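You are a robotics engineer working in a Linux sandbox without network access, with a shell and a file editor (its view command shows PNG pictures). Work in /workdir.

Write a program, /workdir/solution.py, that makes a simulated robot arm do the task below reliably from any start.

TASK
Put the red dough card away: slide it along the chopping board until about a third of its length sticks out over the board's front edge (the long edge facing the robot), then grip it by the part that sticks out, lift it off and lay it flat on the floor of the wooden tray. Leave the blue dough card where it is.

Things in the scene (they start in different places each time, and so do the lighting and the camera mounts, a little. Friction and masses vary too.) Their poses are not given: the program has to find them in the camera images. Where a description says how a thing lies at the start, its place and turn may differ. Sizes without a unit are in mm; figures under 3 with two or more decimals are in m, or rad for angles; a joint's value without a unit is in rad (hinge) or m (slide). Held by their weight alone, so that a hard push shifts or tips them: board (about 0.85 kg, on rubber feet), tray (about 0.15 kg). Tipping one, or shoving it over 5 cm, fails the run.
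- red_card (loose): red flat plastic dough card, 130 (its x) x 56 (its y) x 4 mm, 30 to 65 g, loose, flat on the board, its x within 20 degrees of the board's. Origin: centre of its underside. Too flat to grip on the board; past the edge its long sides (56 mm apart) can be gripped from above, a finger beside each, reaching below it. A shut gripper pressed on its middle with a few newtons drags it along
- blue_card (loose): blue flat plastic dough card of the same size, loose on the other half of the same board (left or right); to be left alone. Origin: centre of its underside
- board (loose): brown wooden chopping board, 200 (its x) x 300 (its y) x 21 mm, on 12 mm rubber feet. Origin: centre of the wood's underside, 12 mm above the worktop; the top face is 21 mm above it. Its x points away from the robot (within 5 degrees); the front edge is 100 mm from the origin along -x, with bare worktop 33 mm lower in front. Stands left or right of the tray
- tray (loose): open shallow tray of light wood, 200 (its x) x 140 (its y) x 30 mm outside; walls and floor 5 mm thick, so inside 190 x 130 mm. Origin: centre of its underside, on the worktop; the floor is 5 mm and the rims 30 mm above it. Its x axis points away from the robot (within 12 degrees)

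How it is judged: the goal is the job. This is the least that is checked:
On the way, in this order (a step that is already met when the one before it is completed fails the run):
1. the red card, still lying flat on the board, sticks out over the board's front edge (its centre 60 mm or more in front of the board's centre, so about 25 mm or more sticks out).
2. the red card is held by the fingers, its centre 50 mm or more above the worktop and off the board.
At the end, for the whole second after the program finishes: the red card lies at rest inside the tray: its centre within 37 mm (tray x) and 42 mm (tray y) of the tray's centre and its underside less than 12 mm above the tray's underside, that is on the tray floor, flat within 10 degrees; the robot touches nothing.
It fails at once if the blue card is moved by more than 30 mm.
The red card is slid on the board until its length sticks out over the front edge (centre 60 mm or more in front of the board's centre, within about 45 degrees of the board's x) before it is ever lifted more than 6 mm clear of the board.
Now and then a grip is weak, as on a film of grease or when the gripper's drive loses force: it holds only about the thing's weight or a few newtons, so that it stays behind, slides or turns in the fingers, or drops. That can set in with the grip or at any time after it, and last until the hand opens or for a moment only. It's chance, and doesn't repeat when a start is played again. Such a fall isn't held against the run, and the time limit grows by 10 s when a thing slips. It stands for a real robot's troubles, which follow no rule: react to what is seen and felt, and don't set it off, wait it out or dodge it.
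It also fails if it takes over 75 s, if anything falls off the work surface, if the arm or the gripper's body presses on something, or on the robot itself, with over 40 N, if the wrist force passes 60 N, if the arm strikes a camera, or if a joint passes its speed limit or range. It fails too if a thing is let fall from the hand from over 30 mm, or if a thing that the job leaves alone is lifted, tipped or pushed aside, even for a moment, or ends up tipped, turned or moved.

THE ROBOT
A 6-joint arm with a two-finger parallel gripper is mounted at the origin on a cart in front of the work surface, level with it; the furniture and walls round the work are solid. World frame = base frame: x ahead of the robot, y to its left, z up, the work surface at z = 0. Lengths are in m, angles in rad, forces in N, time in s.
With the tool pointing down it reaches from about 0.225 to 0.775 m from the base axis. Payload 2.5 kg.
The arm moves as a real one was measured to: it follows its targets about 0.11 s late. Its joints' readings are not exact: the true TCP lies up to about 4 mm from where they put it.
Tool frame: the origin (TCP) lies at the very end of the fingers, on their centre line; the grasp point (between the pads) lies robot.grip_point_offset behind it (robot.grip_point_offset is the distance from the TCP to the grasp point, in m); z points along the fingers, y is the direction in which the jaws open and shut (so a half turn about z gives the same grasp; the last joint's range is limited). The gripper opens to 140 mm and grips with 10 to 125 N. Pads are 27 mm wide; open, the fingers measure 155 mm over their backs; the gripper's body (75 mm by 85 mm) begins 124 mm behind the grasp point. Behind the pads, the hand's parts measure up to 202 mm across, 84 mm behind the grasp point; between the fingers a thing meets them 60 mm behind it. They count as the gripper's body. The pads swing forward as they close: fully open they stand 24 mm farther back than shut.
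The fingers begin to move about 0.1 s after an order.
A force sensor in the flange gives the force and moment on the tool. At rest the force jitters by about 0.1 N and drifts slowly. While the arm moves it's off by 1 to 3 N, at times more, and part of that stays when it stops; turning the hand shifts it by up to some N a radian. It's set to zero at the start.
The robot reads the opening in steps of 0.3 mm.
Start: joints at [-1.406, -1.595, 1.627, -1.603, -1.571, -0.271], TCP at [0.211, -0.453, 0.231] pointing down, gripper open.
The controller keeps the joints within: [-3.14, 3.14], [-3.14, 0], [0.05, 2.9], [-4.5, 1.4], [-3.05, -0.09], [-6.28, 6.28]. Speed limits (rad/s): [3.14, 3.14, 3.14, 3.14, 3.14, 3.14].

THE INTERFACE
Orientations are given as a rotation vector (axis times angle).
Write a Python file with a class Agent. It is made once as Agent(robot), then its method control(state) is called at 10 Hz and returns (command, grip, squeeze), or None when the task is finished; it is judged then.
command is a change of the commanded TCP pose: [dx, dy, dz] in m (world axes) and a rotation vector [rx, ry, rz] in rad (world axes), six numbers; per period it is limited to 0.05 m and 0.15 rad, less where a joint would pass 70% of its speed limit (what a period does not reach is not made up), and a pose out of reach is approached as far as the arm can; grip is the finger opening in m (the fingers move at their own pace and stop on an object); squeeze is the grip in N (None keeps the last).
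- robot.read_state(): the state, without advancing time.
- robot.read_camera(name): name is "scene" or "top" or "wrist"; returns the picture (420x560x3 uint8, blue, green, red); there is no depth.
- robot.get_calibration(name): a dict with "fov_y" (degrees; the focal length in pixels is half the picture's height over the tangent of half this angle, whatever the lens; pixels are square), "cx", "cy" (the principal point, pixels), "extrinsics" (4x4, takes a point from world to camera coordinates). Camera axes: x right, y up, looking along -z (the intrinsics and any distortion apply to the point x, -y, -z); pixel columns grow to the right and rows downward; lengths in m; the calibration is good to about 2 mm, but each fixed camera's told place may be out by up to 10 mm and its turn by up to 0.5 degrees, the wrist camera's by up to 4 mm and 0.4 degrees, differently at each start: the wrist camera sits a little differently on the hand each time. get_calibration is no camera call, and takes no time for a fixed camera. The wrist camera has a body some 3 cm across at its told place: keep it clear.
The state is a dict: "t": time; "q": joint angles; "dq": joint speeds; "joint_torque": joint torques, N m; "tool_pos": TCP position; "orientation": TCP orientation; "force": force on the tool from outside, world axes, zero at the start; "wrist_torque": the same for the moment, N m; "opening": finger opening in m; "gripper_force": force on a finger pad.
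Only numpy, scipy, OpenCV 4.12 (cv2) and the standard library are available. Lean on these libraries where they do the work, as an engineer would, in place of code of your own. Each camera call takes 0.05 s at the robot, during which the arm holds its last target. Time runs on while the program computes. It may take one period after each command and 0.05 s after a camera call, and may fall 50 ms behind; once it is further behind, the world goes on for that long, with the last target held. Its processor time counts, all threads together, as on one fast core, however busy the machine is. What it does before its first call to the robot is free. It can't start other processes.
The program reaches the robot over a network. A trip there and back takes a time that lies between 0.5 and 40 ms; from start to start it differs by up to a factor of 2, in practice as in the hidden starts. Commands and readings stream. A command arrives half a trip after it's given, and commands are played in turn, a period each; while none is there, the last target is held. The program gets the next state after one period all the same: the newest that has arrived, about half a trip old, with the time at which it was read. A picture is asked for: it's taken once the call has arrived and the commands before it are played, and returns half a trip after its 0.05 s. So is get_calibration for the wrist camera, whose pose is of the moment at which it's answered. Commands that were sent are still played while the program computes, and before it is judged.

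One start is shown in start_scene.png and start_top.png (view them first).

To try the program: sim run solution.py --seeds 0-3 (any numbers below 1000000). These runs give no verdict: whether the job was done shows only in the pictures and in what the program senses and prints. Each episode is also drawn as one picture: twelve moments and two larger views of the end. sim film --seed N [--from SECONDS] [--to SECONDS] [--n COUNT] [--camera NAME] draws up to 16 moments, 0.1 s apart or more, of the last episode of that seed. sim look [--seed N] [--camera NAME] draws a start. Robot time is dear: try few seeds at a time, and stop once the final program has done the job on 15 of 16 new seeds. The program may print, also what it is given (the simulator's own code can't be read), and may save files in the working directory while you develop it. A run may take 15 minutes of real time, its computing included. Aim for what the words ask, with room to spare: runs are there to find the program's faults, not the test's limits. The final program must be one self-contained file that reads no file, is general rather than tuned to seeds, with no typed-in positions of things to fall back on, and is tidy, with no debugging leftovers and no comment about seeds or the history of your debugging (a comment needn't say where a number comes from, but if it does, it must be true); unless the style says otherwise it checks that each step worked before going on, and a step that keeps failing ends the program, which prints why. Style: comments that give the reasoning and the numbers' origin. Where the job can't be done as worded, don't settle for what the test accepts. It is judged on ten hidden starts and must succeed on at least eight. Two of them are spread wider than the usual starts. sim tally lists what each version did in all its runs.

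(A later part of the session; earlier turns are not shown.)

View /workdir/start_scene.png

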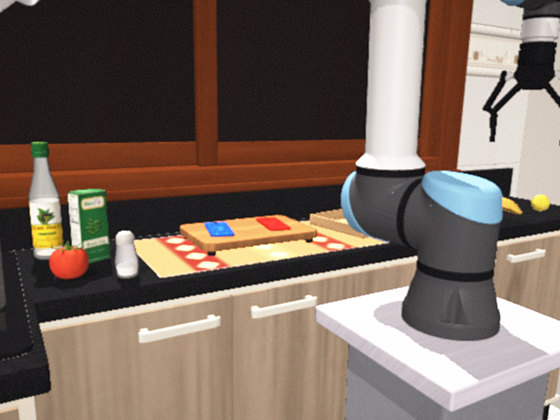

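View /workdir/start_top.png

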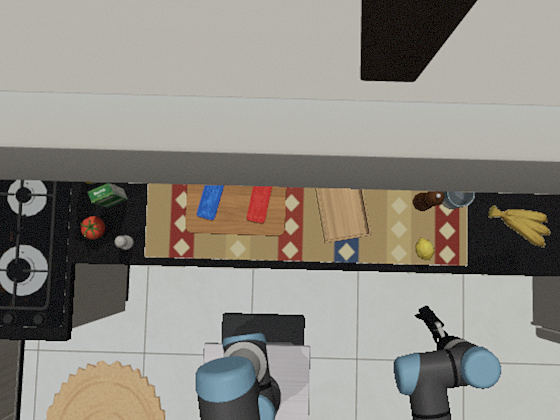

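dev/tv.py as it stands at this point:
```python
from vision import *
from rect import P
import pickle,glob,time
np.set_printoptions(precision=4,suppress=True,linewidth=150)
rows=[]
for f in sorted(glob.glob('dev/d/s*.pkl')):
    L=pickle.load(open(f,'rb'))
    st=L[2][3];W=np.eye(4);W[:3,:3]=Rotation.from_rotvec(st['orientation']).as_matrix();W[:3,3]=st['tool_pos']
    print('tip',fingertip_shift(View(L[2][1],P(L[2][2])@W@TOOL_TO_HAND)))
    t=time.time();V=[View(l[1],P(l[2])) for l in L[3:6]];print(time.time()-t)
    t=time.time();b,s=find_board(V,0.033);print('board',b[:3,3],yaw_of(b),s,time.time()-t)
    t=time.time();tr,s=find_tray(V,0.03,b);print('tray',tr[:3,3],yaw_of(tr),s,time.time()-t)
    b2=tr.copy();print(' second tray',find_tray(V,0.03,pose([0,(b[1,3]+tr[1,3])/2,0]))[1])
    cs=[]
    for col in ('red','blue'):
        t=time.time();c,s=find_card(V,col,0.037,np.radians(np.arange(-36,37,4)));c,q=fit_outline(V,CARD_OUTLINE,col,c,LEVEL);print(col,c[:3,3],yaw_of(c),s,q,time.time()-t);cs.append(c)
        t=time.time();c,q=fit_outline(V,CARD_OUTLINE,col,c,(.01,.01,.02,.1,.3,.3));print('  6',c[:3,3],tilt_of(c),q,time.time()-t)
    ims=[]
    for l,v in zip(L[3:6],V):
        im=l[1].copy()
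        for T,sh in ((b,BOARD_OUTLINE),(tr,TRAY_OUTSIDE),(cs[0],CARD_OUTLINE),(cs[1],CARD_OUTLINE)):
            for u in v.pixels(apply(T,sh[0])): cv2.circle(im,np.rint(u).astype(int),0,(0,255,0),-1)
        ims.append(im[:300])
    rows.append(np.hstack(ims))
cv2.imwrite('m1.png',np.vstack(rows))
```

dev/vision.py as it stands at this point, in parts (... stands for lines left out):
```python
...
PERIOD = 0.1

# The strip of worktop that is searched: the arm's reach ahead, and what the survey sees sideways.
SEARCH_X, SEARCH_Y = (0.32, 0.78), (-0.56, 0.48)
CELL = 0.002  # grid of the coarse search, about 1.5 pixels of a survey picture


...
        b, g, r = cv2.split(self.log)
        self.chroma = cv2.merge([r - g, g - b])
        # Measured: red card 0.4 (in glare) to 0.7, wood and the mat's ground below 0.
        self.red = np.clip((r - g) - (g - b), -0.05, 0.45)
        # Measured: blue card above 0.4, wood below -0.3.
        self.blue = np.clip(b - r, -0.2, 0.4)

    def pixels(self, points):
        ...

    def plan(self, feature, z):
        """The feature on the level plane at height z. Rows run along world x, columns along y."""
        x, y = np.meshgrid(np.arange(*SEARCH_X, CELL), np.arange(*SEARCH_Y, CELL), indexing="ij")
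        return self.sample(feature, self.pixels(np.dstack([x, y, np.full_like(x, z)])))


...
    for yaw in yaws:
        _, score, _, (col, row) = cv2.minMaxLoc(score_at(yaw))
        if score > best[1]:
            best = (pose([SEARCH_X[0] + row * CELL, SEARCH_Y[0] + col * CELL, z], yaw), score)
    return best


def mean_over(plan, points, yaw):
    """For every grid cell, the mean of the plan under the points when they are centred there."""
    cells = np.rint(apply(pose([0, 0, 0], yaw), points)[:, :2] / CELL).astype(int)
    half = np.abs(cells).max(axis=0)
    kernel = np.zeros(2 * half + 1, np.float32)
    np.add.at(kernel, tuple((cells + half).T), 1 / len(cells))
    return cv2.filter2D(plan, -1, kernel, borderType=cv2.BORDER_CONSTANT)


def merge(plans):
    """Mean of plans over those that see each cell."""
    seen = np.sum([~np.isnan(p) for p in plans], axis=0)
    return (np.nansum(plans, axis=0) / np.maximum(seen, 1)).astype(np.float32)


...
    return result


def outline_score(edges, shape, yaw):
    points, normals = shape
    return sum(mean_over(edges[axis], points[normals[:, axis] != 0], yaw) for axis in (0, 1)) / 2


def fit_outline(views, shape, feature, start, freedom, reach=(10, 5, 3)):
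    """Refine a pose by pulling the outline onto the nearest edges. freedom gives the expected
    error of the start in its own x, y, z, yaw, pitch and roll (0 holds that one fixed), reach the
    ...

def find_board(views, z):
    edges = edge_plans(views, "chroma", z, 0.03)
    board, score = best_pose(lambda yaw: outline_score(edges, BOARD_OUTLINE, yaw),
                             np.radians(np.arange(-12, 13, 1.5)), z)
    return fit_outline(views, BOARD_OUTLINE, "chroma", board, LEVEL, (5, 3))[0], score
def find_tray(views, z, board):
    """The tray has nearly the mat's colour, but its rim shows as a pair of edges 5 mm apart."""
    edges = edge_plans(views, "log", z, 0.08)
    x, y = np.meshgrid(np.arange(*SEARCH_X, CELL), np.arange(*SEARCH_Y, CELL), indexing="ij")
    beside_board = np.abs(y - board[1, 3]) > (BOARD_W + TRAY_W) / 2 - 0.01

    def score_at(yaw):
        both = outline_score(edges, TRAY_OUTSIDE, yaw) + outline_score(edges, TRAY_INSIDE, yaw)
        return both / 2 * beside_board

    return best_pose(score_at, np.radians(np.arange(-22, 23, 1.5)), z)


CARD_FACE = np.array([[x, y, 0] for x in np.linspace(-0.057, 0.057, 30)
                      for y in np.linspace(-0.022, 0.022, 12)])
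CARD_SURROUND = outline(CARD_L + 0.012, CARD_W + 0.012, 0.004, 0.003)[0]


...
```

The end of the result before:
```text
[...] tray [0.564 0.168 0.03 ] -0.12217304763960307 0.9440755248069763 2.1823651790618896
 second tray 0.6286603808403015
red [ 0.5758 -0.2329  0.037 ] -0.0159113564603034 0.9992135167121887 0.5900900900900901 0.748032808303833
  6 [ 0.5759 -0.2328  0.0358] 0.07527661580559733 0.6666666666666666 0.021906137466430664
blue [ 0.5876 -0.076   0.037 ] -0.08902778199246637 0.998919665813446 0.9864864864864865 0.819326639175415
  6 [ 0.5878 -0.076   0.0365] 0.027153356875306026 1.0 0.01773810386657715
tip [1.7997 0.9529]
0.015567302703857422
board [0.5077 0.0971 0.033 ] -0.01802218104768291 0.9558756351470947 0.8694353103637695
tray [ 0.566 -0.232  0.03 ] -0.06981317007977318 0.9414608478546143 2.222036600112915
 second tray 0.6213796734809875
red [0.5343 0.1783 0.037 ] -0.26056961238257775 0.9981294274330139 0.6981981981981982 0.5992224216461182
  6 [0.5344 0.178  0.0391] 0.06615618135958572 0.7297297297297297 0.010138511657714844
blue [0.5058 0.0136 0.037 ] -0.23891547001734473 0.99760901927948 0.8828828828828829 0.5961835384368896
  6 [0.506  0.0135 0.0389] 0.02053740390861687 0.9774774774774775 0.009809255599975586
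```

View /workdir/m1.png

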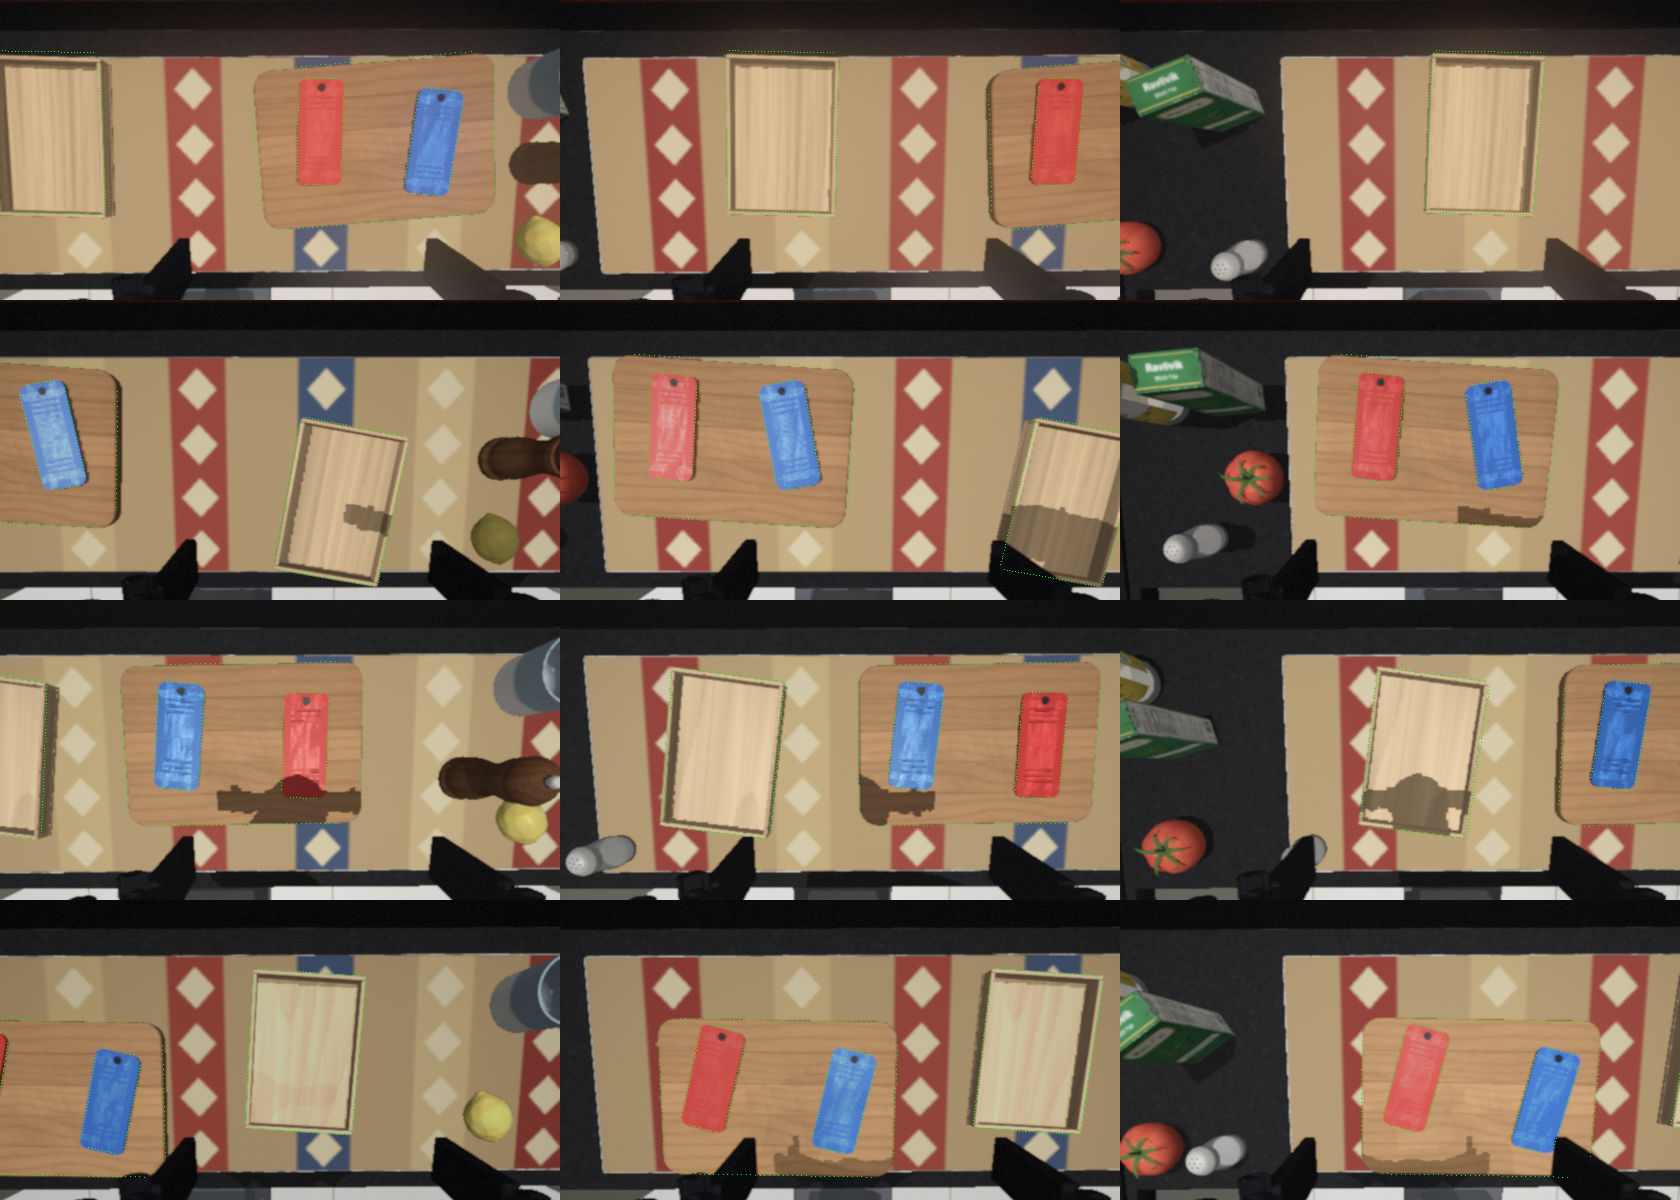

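```bash
cd /workdir; python3 - <<'E'
s=open('dev/vision.py').read()
a=s.index('def mean_over');b=s.index('def merge')
s=s[:a]+'''def mean_over(plan, points, yaw):
    """For every grid cell, the mean of the plan under the points when they are centred there.
    With so few points, adding shifted copies is several times quicker than a convolution."""
    cells = np.rint(apply(pose([0, 0, 0], yaw), points)[:, :2] / CELL).astype(int)
    pad = int(np.abs(cells).max())
    padded = cv2.copyMakeBorder(plan, pad, pad, pad, pad, cv2.BORDER_CONSTANT)
    total = np.zeros_like(plan)
    for row, col in cells + pad:
        total += padded[row:row + plan.shape[0], col:col + plan.shape[1]]
    return total / len(cells)


'''+s[b:]
a=s.index('def outline_score');b=s.index('def fit_outline')
s=s[:a]+'''def outline_score(edges, shapes, yaw):
    """Geometric mean of the edge strength along the four sides: none of them may be missing."""
    points, normals = (np.vstack(part)[::3] for part in zip(*shapes))
    sides = [mean_over(edges[axis], points[normals[:, axis] == sign], yaw)
             for axis in (0, 1) for sign in (-1, 1)]
    return np.sqrt(np.sqrt(np.prod(sides, axis=0)))


'''+s[b:]
s=s.replace("outline_score(edges, BOARD_OUTLINE, yaw)","outline_score(edges, [BOARD_OUTLINE], yaw)")
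s=s.replace('''
    def score_at(yaw):
        both = outline_score(edges, TRAY_OUTSIDE, yaw) + outline_score(edges, TRAY_INSIDE, yaw)
        return both / 2 * beside_board

    return best_pose(score_at, np.radians(np.arange(-22, 23, 1.5)), z)''','''    return best_pose(lambda yaw: outline_score(edges, [TRAY_OUTSIDE, TRAY_INSIDE], yaw) * beside_board,
                     np.radians(np.arange(-21, 22, 1.5)), z)''')
s=s.replace("np.clip((r - g) - (g - b), -0.05, 0.45)","np.maximum((r - g) - (g - b), -0.1)").replace("np.clip(b - r, -0.2, 0.4)","b - r")
s=s.replace("0.057, 30)","0.057, 12)").replace("0.022, 12)","0.022, 5)").replace("0.004, 0.003)[0]","0.004, 0.008)[0]")
s=s.replace('''        x, y = np.meshgrid(np.arange(*SEARCH_X, CELL), np.arange(*SEARCH_Y, CELL), indexing="ij")
        return self.sample(feature, self.pixels(np.dstack([x, y, np.full_like(x, z)])))''','''        cell_to_world = [[0, CELL, SEARCH_X[0]], [CELL, 0, SEARCH_Y[0]], [0, 0, z], [0, 0, 1]]
        return cv2.warpPerspective(getattr(self, feature), self.projection @ cell_to_world,
                                   (len(GRID_Y), len(GRID_X)), borderValue=(np.nan,) * 4,
                                   flags=cv2.INTER_LINEAR | cv2.WARP_INVERSE_MAP)''')
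s=s.replace('''    x, y = np.meshgrid(np.arange(*SEARCH_X, CELL), np.arange(*SEARCH_Y, CELL), indexing="ij")
    beside_board = np.abs(y -''','''    beside_board = np.abs(GRID_Y -''')
s=s.replace('''SEARCH_X, SEARCH_Y = (0.32, 0.78), (-0.56, 0.48)
CELL = 0.002  # grid of the coarse search, about 1.5 pixels of a survey picture''','''CELL = 0.002  # about 1.5 pixels of a survey picture
GRID_X, GRID_Y = np.arange(0.32, 0.78, CELL), np.arange(-0.60, 0.52, CELL)''').replace("SEARCH_X[0] + row * CELL, SEARCH_Y[0] + col * CELL","GRID_X[row], GRID_Y[col]").replace("SEARCH_X","GRID_X").replace("SEARCH_Y","GRID_Y")
open('dev/vision.py','w').write(s)
E
python3 dev/tv.py
cat > dev/c1.py <<'E'

import pickle,os
np.set_printoptions(precision=4,suppress=True,linewidth=170)
def setback(o):
    a0=np.radians(-2.8); return 0.1*(np.cos(a0)-np.sqrt(1-(np.sin(a0)+o/0.2)**2))
class Agent:
    def __init__(s,robot):
        s.robot=robot; s.state=robot.read_state(); s.target=s.hand(); s.grip=0.14; s.sq=40; s.pics=[]; s.steps=s.run(); s.v=False
    def hand(s):
        T=np.eye(4);T[:3,:3]=Rotation.from_rotvec(s.state['orientation']).as_matrix();T[:3,3]=s.state['tool_pos'];return T@TOOL_TO_HAND
    def control(s,st):
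        s.state=st
        if s.v: print(f"{st['t']:.2f}",st['tool_pos'],f"{s.target[2,3]:.4f}",st['force'].round(1),st['wrist_torque'].round(3),f"{st['opening']:.4f} {st['gripper_force']:.1f}")
        T=next(s.steps,None)
        if T is None:
            pickle.dump(s.pics,open(f"/workdir/dev/d/c{len(os.listdir('/workdir/dev/d'))}.pkl",'wb'));return None
        c=np.r_[T[:3,3]-s.target[:3,3],Rotation.from_matrix(T[:3,:3]@s.target[:3,:3].T).as_rotvec()];s.target=T
        return c,s.grip,s.sq
    def wait(s,n):
        for _ in range(n): yield s.target
    def move(s,T,v=0.35):
        S=s.target;rv=Rotation.from_matrix(T[:3,:3]@S[:3,:3].T).as_rotvec();d=T[:3,3]-S[:3,3]
        n=int(np.ceil(max(np.linalg.norm(d)/v,np.linalg.norm(rv)/1.0,0.2)*15))
        for i in range(1,n+1):
            u=i/n;u=u*u*(3-2*u);X=np.eye(4);X[:3,:3]=Rotation.from_rotvec(u*rv).as_matrix()@S[:3,:3];X[:3,3]=S[:3,3]+u*d
            yield X
    def look(s):
        im=s.robot.read_camera('wrist');s.state=s.robot.read_state();P=s.Ph@np.linalg.inv(s.hand());s.pics.append((im,P,s.hand()));return View(im,P)
    def run(s):
        im=s.robot.read_camera('wrist');c=s.robot.get_calibration('wrist');f=210/np.tan(np.radians(c['fov_y'])/2)
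        K=np.array([[f,0,c['cx']],[0,f,c['cy']],[0,0,1]]);E=np.diag([1,-1,-1])@(np.array(c['extrinsics'])@s.hand())[:3]
        sh=fingertip_shift(View(im,K@E));dep=(E@[PAD_W/2,0,FULL_SETBACK,1])[2];E[:2,3]+=sh*dep/f;s.Ph=K@E;print(sh)
        V=[]
        for y in (-0.24,-0.04,0.16):
            yield from s.move(pose([0.46,y,0.29],0,-0.1),0.42);yield from s.wait(3);V.append(s.look())
        t=s.state['t']
        b,q=find_board(V,0.033);tr,q2=find_tray(V,0.03,b);c,q3=find_card(V,'red',0.037,np.radians(np.arange(-36,37,6)));c,_=fit_outline(V,CARD_OUTLINE,'red',c,LEVEL)
        print(b[:3,3],yaw_of(b),q,tr[:3,3],yaw_of(tr),q2,c[:3,3],yaw_of(c),q3)
        s.grip=0
        yield from s.move(pose(c[:3,3]+[0,0,0.012],yaw_of(c)),0.3);yield from s.wait(3)
        s.look();s.v=True
        F=[]
        for i in range(3): yield s.target;F.append(s.state['force'])
        F0=np.mean(F,0)
        while s.state['force'][2]-F0[2]<1.5 and s.target[2,3]>0.028: yield pose([0,0,-0.0007])@s.target
        zt=s.state['tool_pos'][2]
        def reg(): return np.clip((s.state['force'][2]-F0[2]-6)*0.00003,-0.0003,0.0005)
        for i in range(6): yield pose([0,0,reg()])@s.target
        zt=s.state['tool_pos'][2]
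        d=relative(b,c[:3,3])[0]+0.079;n=int(d/0.004);y0=yaw_of(c)
        for i in range(n): yield pose(s.target[:3,3]-b[:3,0]*d/n+[0,0,reg()],y0+(yaw_of(b)-y0)*(i+1)/n)
        yield from s.wait(2)
        s.v=False
        c=pose([*s.target[:2,3],0.037],yaw_of(b));print('expect',c[:3,3],yaw_of(c))
        yield from s.move(pose([0,0,0.02])@s.target,0.1);s.grip=0.08
        yield from s.move(c@pose([-0.052,0,0.03]),0.15);yield from s.wait(4)
        v=s.look();c[2,3]=zt;b[2,3]=zt-0.004
        c,_=find_card([v],'red',zt,yaw_of(c)+np.radians(np.arange(-24,25,6)));print(_)
        c,q=fit_outline([v],CARD_OUTLINE,'red',c,LEVEL);b,q2=fit_outline([v],BOARD_OUTLINE,'chroma',b,(.003,.003,0,.01,0,0));print(c[:3,3],yaw_of(c),q,b[:3,3],yaw_of(b),q2,relative(b,c[:3,3]))
        s.v=True
        G=c@pose([-0.052,0,-0.004-0.006-setback(0.056)])
        yield from s.move(G,0.06);yield from s.wait(2);s.grip=0.03;yield from s.wait(7)
        def inh():
            v=s.look();v.projection=s.Ph;T,q=fit_outline([v],CARD_OUTLINE,'red',np.linalg.inv(G)@c,(.01,.002,.005,.02,.3,0));print('inhand',T[:3,3],np.degrees(np.arcsin(-T[2,0])),q)
        inh()
        yield from s.move(pose([0,0,0.032])@G,0.08);yield from s.wait(2);inh()
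        D=pose([*tr[:2,3],s.target[2,3]],yaw_of(tr))@pose([-0.052,0,0])
        for i,X in enumerate(s.move(D,0.25)):
            yield X
            if i%3==2: inh()
        D[2,3]=zt-0.037+0.005+0.005
        yield from s.move(D,0.1);yield from s.wait(3);inh();F0=s.state['force']
        while s.state['force'][2]-F0[2]<1.5 and s.target[2,3]>-0.005: yield pose([0,0,-0.0008])@s.target
        yield pose([0,0,0.002])@s.target
        s.grip=0.075;yield from s.wait(5);s.v=False
        yield from s.move(pose([0,0,0.1])@s.target,0.2);yield from s.wait(3);s.look()
E
cat dev/vision.py dev/c1.py > dev/t1.py; sim run dev/t1.py --seeds 6
```

```text
tip [-5.699   1.9521]
0.06933307647705078
board [ 0.5794 -0.3211  0.033 ] 0.08465551985305904 0.7505280375480652 0.14945340156555176
tray [0.59  0.092 0.03 ] -0.026179938779914945 0.8372254967689514 0.26045942306518555
 second tray 0.7872642874717712
red [ 0.5919 -0.2514  0.037 ] -0.005457612607788783 1.0 0.6576576576576577 0.10860133171081543
  6 [ 0.5923 -0.2522  0.0343] 0.0389012593157783 0.6666666666666666 0.017552852630615234
blue [ 0.5799 -0.393   0.037 ] -0.10366127300654104 1.0 0.3333333333333333 0.13440847396850586
  6 [ 0.5801 -0.3931  0.0368] 0.041193166902354444 0.3333333333333333 0.019425630569458008
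tip [0.7858 3.4533]
0.13013601303100586
board [0.5791 0.1533 0.033 ] -0.06009807654863777 0.8177212476730347 0.17701363563537598
tray [ 0.5  -0.28  0.03] -0.15707963267948966 0.9268651008605957 0.20615720748901367
 second tray 0.9268651008605957
red [0.5976 0.2264 0.037 ] -0.09799575662537907 1.0 0.6441441441441441 0.10187482833862305
  6 [0.5981 0.2268 0.034 ] 0.07190490895123203 0.6666666666666666 0.013231754302978516
blue [0.5879 0.0805 0.037 ] 0.16781763073807648 1.0 0.8738738738738738 0.10499930381774902
  6 [0.5881 0.0803 0.035 ] 0.064234161352551 1.0 0.013726234436035156
tip [-0.7152 -0.0467]
0.02475595474243164
board [ 0.5758 -0.1551  0.033 ] 0.015449161620339042 0.8657094836235046 0.08394455909729004
tray [0.564 0.17  0.03 ] -0.15707963267948966 0.941752552986145 0.1638333797454834
 second tray 0.634559690952301
red [ 0.5758 -0.2325  0.037 ] -0.011804286034223878 1.0 0.6666666666666666 0.07978272438049316
  6 [ 0.576  -0.2333  0.0348] 0.013580693536856894 0.6666666666666666 0.008682489395141602
blue [ 0.5875 -0.0759  0.037 ] -0.08816344648092933 1.0 0.990990990990991 0.07972455024719238
  6 [ 0.5877 -0.076   0.0362] 0.013967021687612064 0.9954954954954955 0.009374618530273438
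tip [1.7997 0.9529]
0.010083436965942383
board [0.5077 0.0971 0.033 ] -0.018022177742054953 0.946334719657898 0.07985830307006836
tray [ 0.566 -0.232  0.03 ] -0.05235987755982989 0.9541391134262085 0.1560804843902588
 second tray 0.6294045448303223
red [0.5342 0.1785 0.037 ] -0.2576316438111493 0.9997488856315613 0.7297297297297297 0.07213902473449707
  6 [0.5341 0.1783 0.0379] 0.010299890157552257 0.7297297297297297 0.007993459701538086
blue [0.506  0.0135 0.037 ] -0.23848092941772506 0.9990543723106384 0.9414414414414415 0.07327389717102051
  6 [0.5061 0.0136 0.0383] 0.01233659734962089 0.972972972972973 0.009335517883300781
seed 6: ran (25.46 s, 0.63 s of it while the program computed)
  peaks (forces smoothed over 0.04 s; joint_speed as a share of its limit): {'wrist_N': 19.73, 'joint_speed': 0.28}
  printed:
    [1.7894 0.9528]
    [0.5077 0.0983 0.033 ] -0.016877138328524558 0.9607870578765869 [ 0.566 -0.23   0.03 ] -0.05235987755982989 0.9255974888801575 [0.5345 0.1802 0.037 ] -0.26003317215244176 0.9989396333694458
    6.83 [0.5345 0.1802 0.049 ] 0.0490 [-3.6 -0.2 -0.3] [-0.022  0.108 -0.061] 0.0000 0.0
    6.92 [0.5345 0.1802 0.049 ] 0.0490 [-3.6 -0.2  0.2] [-0.027  0.113 -0.055] 0.0000 0.0
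    7.03 [0.5345 0.1802 0.049 ] 0.0490 [-3.6 -0.5 -0.2] [-0.015  0.116 -0.066] 0.0000 0.0
    7.12 [0.5345 0.1802 0.0489] 0.0483 [-3.4 -0.4  0.2] [-0.021  0.117 -0.075] 0.0000 0.0
    7.22 [0.5345 0.1802 0.0484] 0.0476 [-3.6 -0.4  0.1] [-0.038  0.119 -0.063] 0.0000 0.0
    7.33 [0.5345 0.1802 0.0477] 0.0469 [-3.5  0.1  0.5] [-0.037  0.124 -0.064] 0.0000 0.0
    7.42 [0.5345 0.1802 0.047 ] 0.0462 [-3.1  0.2  0.5] [-0.021  0.112 -0.059] 0.0000 0.0
    7.53 [0.5345 0.1802 0.0463] 0.0455 [-2.9 -0.5  0.3] [-0.036  0.112 -0.062] 0.0000 0.0
    7.62 [0.5345 0.1802 0.0456] 0.0448 [-2.7 -0.3  0.7] [-0.037  0.108 -0.056] 0.0000 0.0
    7.72 [0.5345 0.1802 0.0449] 0.0441 [-2.7  0.1  0.8] [-0.039  0.119 -0.061] 0.0000 0.0
    7.83 [0.5345 0.1802 0.0442] 0.0434 [-2.7 -0.1  0.5] [-0.015  0.098 -0.06 ] 0.0000 0.0
    7.92 [0.5345 0.1802 0.0435] 0.0427 [-2.4 -0.1  0.4] [-0.035  0.113 -0.064] 0.0000 0.0
    8.03 [0.5345 0.1802 0.0428] 0.0420 [-3.1 -0.   0.8] [-0.032  0.115 -0.067] 0.0000 0.0
    8.12 [0.5345 0.1802 0.0421] 0.0413 [-3.2 -0.3  0.8] [-0.033  0.121 -0.068] 0.0000 0.0
    8.22 [0.5345 0.1802 0.0414] 0.0406 [-3.1 -0.1  0.5] [-0.036  0.12  -0.059] 0.0000 0.0
    8.32 [0.5345 0.1802 0.0407] 0.0399 [-3.2 -0.1  0.7] [-0.022  0.116 -0.063] 0.0000 0.0
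    8.43 [0.5345 0.1802 0.04  ] 0.0392 [-3.3  0.6  0.4] [-0.017  0.114 -0.083] 0.0000 0.0
    8.53 [0.5345 0.1802 0.0393] 0.0385 [-3.3  0.3  0.4] [-0.024  0.12  -0.079] 0.0000 0.0
    8.62 [0.5345 0.1802 0.0386] 0.0378 [-3.2  0.1  0.8] [-0.009  0.124 -0.073] 0.0000 0.0
    8.72 [0.5345 0.1802 0.0379] 0.0371 [-2.9  0.2  0.6] [-0.02   0.123 -0.067] 0.0000 0.0
    8.82 [0.5345 0.1802 0.0372] 0.0364 [-3.2  0.4  0.5] [-0.022  0.128 -0.071] 0.0000 0.0
    8.93 [0.5345 0.1802 0.0365] 0.0357 [-3.4  0.1  0.8] [-0.032  0.129 -0.069] 0.0000 0.0
    9.03 [0.5345 0.1802 0.0358] 0.0350 [-2.7  0.5  0.9] [ 0.     0.117 -0.077] 0.0000 0.0
    9.12 [0.5345 0.1802 0.0351] 0.0343 [-2.7  0.1  0.3] [-0.012  0.098 -0.068] 0.0000 0.0
    9.22 [0.5345 0.1802 0.0345] 0.0336 [-6.7 -0.6  9.1] [-0.16   1.405 -0.058] 0.0000 4.5
    9.32 [0.5346 0.1802 0.0344] 0.0337 [-9.7 -1.6 15.4] [-0.346  2.524 -0.043] 0.0000 7.7
    9.43 [0.5346 0.1802 0.0345] 0.0340 [-8.9 -1.4 13.3] [-0.339  2.247 -0.037] 0.0000 6.6
    9.53 [0.5345 0.1802 0.0345] 0.0342 [-7.3 -1.1  9.4] [-0.261  1.645 -0.026] 0.0000 4.6
    9.62 [0.5345 0.1802 0.0346] 0.0343 [-5.7 -1.   7. ] [-0.192  1.189 -0.037] 0.0000 3.3
    9.72 [0.5345 0.1802 0.0346] 0.0343 [-5.3 -0.6  5.8] [-0.158  0.984 -0.036] 0.0000 2.7
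    9.82 [0.5345 0.1802 0.0346] 0.0343 [-4.9 -1.1  5.1] [-0.152  0.916 -0.034] 0.0000 2.5
    9.93 [0.5341 0.1802 0.0347] 0.0343 [-1.4 -0.2  2.1] [-0.027 -0.465 -0.063] 0.0000 0.9
    10.03 [0.5311 0.1802 0.0346] 0.0342 [-0.6  0.1  2.3] [-0.002 -0.538 -0.076] 0.0000 1.1
    10.12 [0.5273 0.1803 0.0346] 0.0341 [-0.5  0.2  4. ] [-0.04  -0.628 -0.067] 0.0000 1.4
    10.22 [0.5234 0.1804 0.0346] 0.0340 [-0.4 -0.8  4.3] [-0.042 -0.785 -0.063] 0.0000 1.7
    10.32 [0.5195 0.1804 0.0346] 0.0340 [-0.5 -0.4  3.6] [-0.038 -0.885 -0.064] 0.0000 2.0
    10.43 [0.5156 0.1805 0.0346] 0.0339 [-0.2 -0.4  4.4] [-0.05  -0.97  -0.067] 0.0000 2.2
    10.53 [0.5117 0.1806 0.0346] 0.0339 [1.  0.3 4.9] [-0.041 -1.104 -0.072] 0.0000 2.4
    10.62 [0.5077 0.1806 0.0346] 0.0338 [ 1.  -0.1  5.7] [-0.04  -1.175 -0.073] 0.0000 2.6
    10.72 [0.5038 0.1807 0.0346] 0.0338 [ 0.8 -0.5  5.5] [-0.05  -1.235 -0.082] 0.0000 2.8
    10.82 [0.4998 0.1808 0.0346] 0.0338 [ 1.6 -0.6  5.5] [-0.061 -1.327 -0.061] 0.0000 2.9
    10.93 [0.4958 0.1808 0.0346] 0.0338 [ 1.1 -0.6  6.5] [-0.06  -1.357 -0.065] 0.0000 3.0
    11.03 [0.4918 0.1809 0.0347] 0.0338 [ 0.5 -0.   7.1] [-0.054 -1.368 -0.082] 0.0000 3.1
    11.12 [0.4878 0.181  0.0347] 0.0339 [ 1.4 -0.8  6.7] [-0.064 -1.404 -0.064] 0.0000 3.1
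    11.22 [0.4838 0.181  0.0347] 0.0339 [ 2.  -0.6  6.4] [-0.067 -1.402 -0.046] 0.0000 3.0
    11.32 [0.4798 0.1811 0.0347] 0.0339 [ 1.4 -0.4  6.7] [-0.07  -1.39  -0.077] 0.0000 3.0
    11.43 [0.4758 0.1812 0.0347] 0.0339 [ 0.7 -0.4  6.3] [-0.057 -1.394 -0.077] 0.0000 3.1
    11.53 [0.4718 0.1813 0.0348] 0.0339 [ 1.9 -0.3  6.3] [-0.054 -1.409 -0.06 ] 0.0000 3.1
    11.62 [0.4678 0.1813 0.0348] 0.0339 [ 1.8 -0.9  6. ] [-0.073 -1.409 -0.066] 0.0000 3.1
    11.72 [0.4638 0.1814 0.0348] 0.0339 [ 2.2 -0.1  7. ] [-0.074 -1.417 -0.084] 0.0000 3.1
    11.82 [0.4598 0.1814 0.0348] 0.0340 [ 1.8 -0.8  6.7] [-0.081 -1.436 -0.089] 0.0000 3.2
    11.93 [0.4558 0.1815 0.0348] 0.0340 [ 1.9 -1.1  6.5] [-0.083 -1.441 -0.074] 0.0000 3.2
    12.03 [0.4517 0.1816 0.0348] 0.0340 [ 1.4 -0.2  6.5] [-0.072 -1.43  -0.084] 0.0000 3.2
    12.12 [0.4477 0.1817 0.0349] 0.0340 [ 1.  -1.2  6.5] [-0.082 -1.424 -0.08 ] 0.0000 3.2
    12.22 [0.4437 0.1817 0.0349] 0.0341 [ 1.2 -0.7  6.7] [-0.092 -1.418 -0.084] 0.0000 3.2
    12.32 [0.4397 0.1818 0.0349] 0.0341 [ 1.6 -1.3  7. ] [-0.099 -1.402 -0.085] 0.0000 3.2
    12.43 [0.4357 0.1819 0.0349] 0.0341 [ 1.1 -0.5  6.9] [-0.079 -1.425 -0.07 ] 0.0000 3.2
    12.53 [0.4324 0.182  0.035 ] 0.0341 [ 1.7 -0.7  6.9] [-0.108 -1.4   -0.047] 0.0000 3.2
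    12.62 [0.4315 0.182  0.035 ] 0.0341 [ 2.2 -1.1  6.9] [-0.072 -1.472 -0.046] 0.0000 3.3
    expect [0.4301 0.1819 0.037 ] -0.016877138328524558
    0.9893139004707336
    [0.4338 0.1808 0.0346] -0.013953621382276064 0.7297297297297297 [0.5103 0.0989 0.0306] -0.017769470254538035 0.3333333333333333 [-0.0779  0.0805  0.004 ]
    14.15 [0.3781 0.1828 0.0669] 0.0661 [-3.3 -1.1  0.6] [-0.047  0.122 -0.068] 0.0800 0.0
    14.25 [0.3783 0.1828 0.066 ] 0.0637 [-3.4 -1.3  0.4] [-0.04   0.114 -0.071] 0.0800 0.0
    14.35 [0.3784 0.1827 0.0637] 0.0600 [-3.3 -0.6  0.8] [-0.025  0.107 -0.089] 0.0800 0.0
    14.45 [0.3787 0.1826 0.0601] 0.0553 [-4.3  0.5  0.4] [-0.037  0.151 -0.1  ] 0.0800 0.0
    14.55 [0.3791 0.1825 0.0557] 0.0501 [-3.9 -0.8  0.7] [-0.048  0.134 -0.093] 0.0800 0.0
    14.65 [0.3795 0.1823 0.0505] 0.0445 [-3.4 -0.9  0.8] [-0.051  0.132 -0.08 ] 0.0800 0.0
    14.75 [0.3799 0.1822 0.045 ] 0.0389 [-4.  -0.9  0.6] [-0.052  0.134 -0.075] 0.0800 0.0
    14.85 [0.3804 0.182  0.0395] 0.0337 [-4.3 -0.5  0.6] [-0.048  0.146 -0.107] 0.0800 0.0
    14.95 [0.3808 0.1819 0.0343] 0.0290 [-4.  -0.9  0.2] [-0.041  0.131 -0.1  ] 0.0800 0.0
    15.05 [0.3812 0.1817 0.0296] 0.0254 [-3.8 -1.4  0.1] [-0.053  0.115 -0.076] 0.0800 0.0
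    15.15 [0.3814 0.1816 0.0259] 0.0229 [-3.  -0.1  0.3] [-0.038  0.116 -0.078] 0.0800 0.0
    15.25 [0.3816 0.1815 0.0234] 0.0220 [-3.2 -0.6  0.5] [-0.046  0.122 -0.09 ] 0.0800 0.0
    15.35 [0.3817 0.1815 0.0223] 0.0220 [-3.4 -0.9  0.7] [-0.058  0.123 -0.076] 0.0800 0.0
    15.45 [0.3818 0.1815 0.022 ] 0.0220 [-3.3 -0.7  0.6] [-0.052  0.122 -0.072] 0.0800 0.0
    15.55 [0.3818 0.1815 0.022 ] 0.0220 [-3.1 -0.8  0.2] [-0.05   0.127 -0.077] 0.0800 0.0
    15.65 [0.3818 0.1815 0.022 ] 0.0220 [-3.4 -0.7  0.6] [-0.043  0.12  -0.073] 0.0597 0.0
    15.75 [0.3818 0.1815 0.0221] 0.0220 [-5.2 -0.8  4.5] [-0.11   0.72  -0.078] 0.0536 40.9
    15.85 [0.3818 0.1815 0.0221] 0.0220 [-5.  -0.6  4.4] [-0.119  0.697 -0.078] 0.0536 40.9
    15.95 [0.3818 0.1815 0.0221] 0.0220 [-5.2 -0.7  4.2] [-0.108  0.703 -0.075] 0.0536 40.9
    16.05 [0.3818 0.1815 0.0221] 0.0220 [-5.  -0.7  4.2] [-0.122  0.69  -0.081] 0.0536 40.9
    16.15 [0.3818 0.1815 0.0221] 0.0220 [-5.2 -0.4  4. ] [-0.123  0.691 -0.079] 0.0536 40.9
    inhand [0.0522 0.0002 0.0161] 1.5341573418228085 0.9324324324324325
    16.31 [0.3818 0.1815 0.0225] 0.0244 [-3.5 -0.5  0.3] [-0.052  0.176 -0.075] 0.0536 40.6
    16.41 [0.3816 0.1815 0.0247] 0.0303 [-3.1 -0.4 -1.2] [-0.031  0.125 -0.069] 0.0536 40.6
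    16.51 [0.3817 0.1815 0.0301] 0.0380 [-3.4 -0.1 -1. ] [-0.011  0.114 -0.077] 0.0536 40.6
    16.61 [0.3818 0.1815 0.0373] 0.0457 [-3.3 -1.8 -1.8] [-0.011  0.11  -0.065] 0.0536 40.6
    16.71 [0.3818 0.1815 0.0447] 0.0517 [-2.6 -1.5  0.1] [-0.043  0.114 -0.067] 0.0536 40.6
    16.81 [0.3819 0.1815 0.0505] 0.0540 [-3.9 -0.8 -0.6] [-0.037  0.143 -0.084] 0.0536 40.6
    16.91 [0.3819 0.1815 0.0533] 0.0540 [-3.3 -0.4 -0.3] [-0.025  0.127 -0.083] 0.0536 40.6
    17.01 [0.3818 0.1815 0.0539] 0.0540 [-3.6 -1.  -0.6] [-0.012  0.131 -0.084] 0.0536 40.6
    inhand [0.0524 0.0001 0.0155] 2.2198514812210854 0.9054054054054054
    17.18 [0.3819 0.1812 0.054 ] 0.0540 [-3.8 -0.1 -1. ] [ 0.018  0.142 -0.097] 0.0536 40.6
    17.27 [0.3825 0.1793 0.054 ] 0.0540 [-4.1  0.5 -0.5] [ 0.05   0.161 -0.097] 0.0536 40.6
    17.38 [0.384  0.1745 0.054 ] 0.0540 [-3.9  1.1 -0.1] [ 0.044  0.151 -0.085] 0.0536 40.6
    inhand [0.0524 0.0001 0.0156] 2.3064418647798117 0.9324324324324325
    17.53 [0.387  0.1653 0.054 ] 0.0540 [-3.3  0.9 -0.6] [ 0.115  0.183 -0.095] 0.0536 40.6
    17.63 [0.3901 0.1559 0.054 ] 0.0540 [-4.5  0.6 -0.9] [ 0.049  0.168 -0.118] 0.0536 40.6
    17.73 [0.3944 0.1429 0.054 ] 0.0540 [-3.9 -0.3 -0.4] [ 0.022  0.173 -0.107] 0.0536 40.6
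    inhand [0.0525 0.0001 0.0156] 2.600724079730909 0.9594594594594594
    17.90 [0.4003 0.1245 0.054 ] 0.0540 [-3.8  0.1  1.1] [ 0.171  0.235 -0.086] 0.0536 40.6
    18.00 [0.4052 0.1096 0.054 ] 0.0540 [-5.  -0.2 -0.8] [ 0.066  0.175 -0.116] 0.0536 40.6
    18.10 [0.4114 0.0909 0.054 ] 0.0540 [-3.  -1.3 -0.6] [ 0.026  0.14  -0.086] 0.0536 40.6
    inhand [0.0524 0.0001 0.0156] 2.2261374843034454 0.972972972972973
    18.26 [0.419  0.0667 0.0539] 0.0540 [-4.3  0.5 -0.7] [ 0.185  0.238 -0.105] 0.0536 40.6
    18.36 [0.4252 0.0482 0.054 ] 0.0540 [-5.1 -0.2 -0.6] [ 0.066  0.161 -0.111] 0.0536 40.6
    18.46 [0.4324 0.0261 0.054 ] 0.0540 [-3.7  0.4 -0.7] [-0.004  0.153 -0.092] 0.0536 40.6
    inhand [0.0521 0.0002 0.0169] 1.3894723916082563 1.0
    18.62 [ 0.4411 -0.0014  0.054 ] 0.0540 [-3.8  1.6 -0.6] [ 0.25   0.246 -0.107] 0.0536 40.6
    18.73 [ 0.4476 -0.021   0.0541] 0.0540 [-3.7  0.6  0.8] [ 0.04   0.159 -0.089] 0.0536 40.6
    18.82 [ 0.4551 -0.044   0.0541] 0.0540 [-3.8  0.6 -0.8] [ 0.01   0.122 -0.095] 0.0536 40.6
    inhand [0.0521 0.0002 0.0153] 0.6537779553726255 1.0
    18.98 [ 0.4637 -0.0713  0.054 ] 0.0540 [-4.1  1.1  0.4] [ 0.198  0.21  -0.088] 0.0536 40.6
    19.08 [ 0.47   -0.0904  0.0541] 0.0540 [-4.7  0.3  0.7] [ 0.026  0.147 -0.089] 0.0536 40.6
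    19.18 [ 0.477  -0.1118  0.0541] 0.0540 [-5.1 -0.1  0.7] [-0.042  0.135 -0.078] 0.0536 40.6
    inhand [ 0.0521 -0.0002  0.015 ] 0.7400119091231885 0.9054054054054054
    19.41 [ 0.485  -0.1375  0.0539] 0.0540 [-4.1  1.7  0.7] [ 0.281  0.238 -0.087] 0.0536 40.6
    19.51 [ 0.4901 -0.1527  0.0541] 0.0540 [-4.3  0.1 -0.5] [ 0.022  0.139 -0.094] 0.0536 40.6
    19.61 [ 0.4957 -0.1699  0.0541] 0.0540 [-2.9 -1.5  0.7] [-0.061  0.113 -0.072] 0.0536 40.6
    inhand [0.0521 0.0002 0.0145] 1.4445817762971869 1.0
    19.77 [ 0.5015 -0.1885  0.0539] 0.0540 [-3.9 -0.2 -0.2] [ 0.098  0.193 -0.093] 0.0536 40.6
    19.87 [ 0.5052 -0.1998  0.054 ] 0.0540 [-2.   0.2 -1.2] [-0.02   0.126 -0.083] 0.0536 40.6
    19.97 [ 0.5087 -0.2107  0.054 ] 0.0540 [-3.4 -0.2  0. ] [-0.061  0.122 -0.108] 0.0536 40.6
    inhand [ 0.0525 -0.      0.0138] 2.9326152741312272 0.9864864864864865
    20.13 [ 0.5119 -0.2206  0.0539] 0.0540 [-3.2  0.6  0. ] [ 0.049  0.147 -0.099] 0.0536 40.6
    20.23 [ 0.5132 -0.2246  0.054 ] 0.0540 [-3.6 -0.4  0.5] [-0.065  0.128 -0.104] 0.0536 40.6
    20.33 [ 0.5139 -0.2268  0.0536] 0.0515 [-3.9 -0.6  0.3] [-0.067  0.133 -0.096] 0.0536 40.6
    20.43 [ 0.5141 -0.2273  0.051 ] 0.0448 [-3.7 -0.1  1.1] [-0.044  0.151 -0.09 ] 0.0536 40.6
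    20.53 [ 0.5142 -0.2274  0.045 ] 0.0358 [-4.3 -0.8  1. ] [-0.048  0.152 -0.086] 0.0536 40.6
    20.63 [ 0.5141 -0.2273  0.0364] 0.0259 [-3.9 -0.4  0.5] [-0.027  0.14  -0.09 ] 0.0536 40.6
    20.73 [ 0.5141 -0.2273  0.0269] 0.0168 [-3.9 -0.1  0.6] [-0.013  0.15  -0.084] 0.0536 40.6
    20.83 [ 0.514  -0.2272  0.018 ] 0.0102 [-3.5 -0.6  0.7] [-0.019  0.146 -0.089] 0.0536 40.6
    20.93 [ 0.5139 -0.2272  0.0114] 0.0076 [-3.6 -0.5 -0.5] [-0.012  0.139 -0.088] 0.0536 40.6
    21.03 [ 0.5139 -0.2272  0.0083] 0.0076 [-3.9 -1.2 -1.2] [-0.034  0.14  -0.086] 0.0536 40.6
    21.13 [ 0.514  -0.2272  0.0076] 0.0076 [-3.5 -0.9 -0.4] [-0.045  0.134 -0.079] 0.0536 40.6
    21.23 [ 0.514  -0.2272  0.0076] 0.0076 [-3.5 -1.1 -0.1] [-0.038  0.145 -0.063] 0.0536 40.6
    inhand [ 0.0526 -0.      0.0137] 2.85266720388277 0.972972972972973
    21.39 [ 0.5141 -0.2273  0.0075] 0.0068 [-3.3 -0.7 -0. ] [-0.034  0.134 -0.069] 0.0536 40.6
    21.49 [ 0.5141 -0.2273  0.0068] 0.0060 [-3.8 -0.9 -0.2] [-0.04   0.16  -0.092] 0.0536 40.6
    21.59 [ 0.514  -0.2273  0.006 ] 0.0052 [-3.7 -0.6  0.1] [-0.037  0.142 -0.083] 0.0536 40.6
    21.69 [ 0.514  -0.2273  0.0053] 0.0044 [-3.3 -0.5  0.3] [-0.047  0.127 -0.07 ] 0.0536 40.6
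    21.79 [ 0.514  -0.2273  0.0044] 0.0036 [-3.1 -0.8  0.2] [-0.039  0.136 -0.079] 0.0536 40.6
    21.89 [ 0.514  -0.2272  0.0036] 0.0028 [-3.5 -0.6  0.1] [-0.026  0.148 -0.088] 0.0536 40.6
    21.99 [ 0.514  -0.2273  0.0028] 0.0020 [-3.5  0.1 -0.4] [-0.012  0.124 -0.087] 0.0536 40.6
    22.09 [ 0.514  -0.2273  0.002 ] 0.0012 [-4.1 -0.1 -0.3] [-0.007  0.146 -0.112] 0.0536 40.6
    22.19 [ 0.514  -0.2273  0.0012] 0.0004 [-3.9  0.1  0.5] [-0.02   0.151 -0.101] 0.0536 40.6
    22.29 [ 0.514  -0.2273  0.0005] -0.0004 [-4. -0.  0.] [-0.022  0.157 -0.097] 0.0536 40.6
    22.39 [ 0.5142 -0.2273  0.0002] -0.0012 [-9.   2.3 16.2] [1.395 1.825 0.039] 0.0536 48.7
    22.49 [ 0.5144 -0.2274  0.0002] 0.0008 [-7.5  2.  12.4] [ 1.047  1.375 -0.01 ] 0.0536 46.8
    22.59 [ 0.5141 -0.2273  0.0006] 0.0008 [-4.2 -0.  -0.4] [-0.     0.158 -0.11 ] 0.0536 40.6
    22.69 [ 0.5141 -0.2273  0.0008] 0.0008 [-3.8  0.2 -0.3] [ 0.011  0.111 -0.101] 0.0732 0.0
    22.79 [ 0.5141 -0.2273  0.0008] 0.0008 [-4.3  0.  -0.4] [ 0.008  0.125 -0.112] 0.0749 0.0
    22.89 [ 0.5141 -0.2273  0.0008] 0.0008 [-4.1 -0.2 -0.4] [ 0.     0.127 -0.115] 0.0749 0.0
    22.99 [ 0.5141 -0.2273  0.0008] 0.0008 [-3.9  0.1 -0.5] [-0.001  0.125 -0.109] 0.0749 0.0
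seed 6 drawn, picture: /workdir/pics/film_6_6.png
1 run
```

View /workdir/pics/film_6_6.png

```bash
cd /workdir; python3 -c "
import cv2,numpy as np,pickle,glob
L=pickle.load(open(sorted(glob.glob('dev/d/c*.pkl'))[-1],'rb'));I=[L[i][0] for i in (2,3,4,5,6,9,12,-2,-1)]
cv2.imwrite('m1.png',np.vstack([np.hstack(I[i:i+3]) for i in (0,3,6)]))"
```

View /workdir/m1.png

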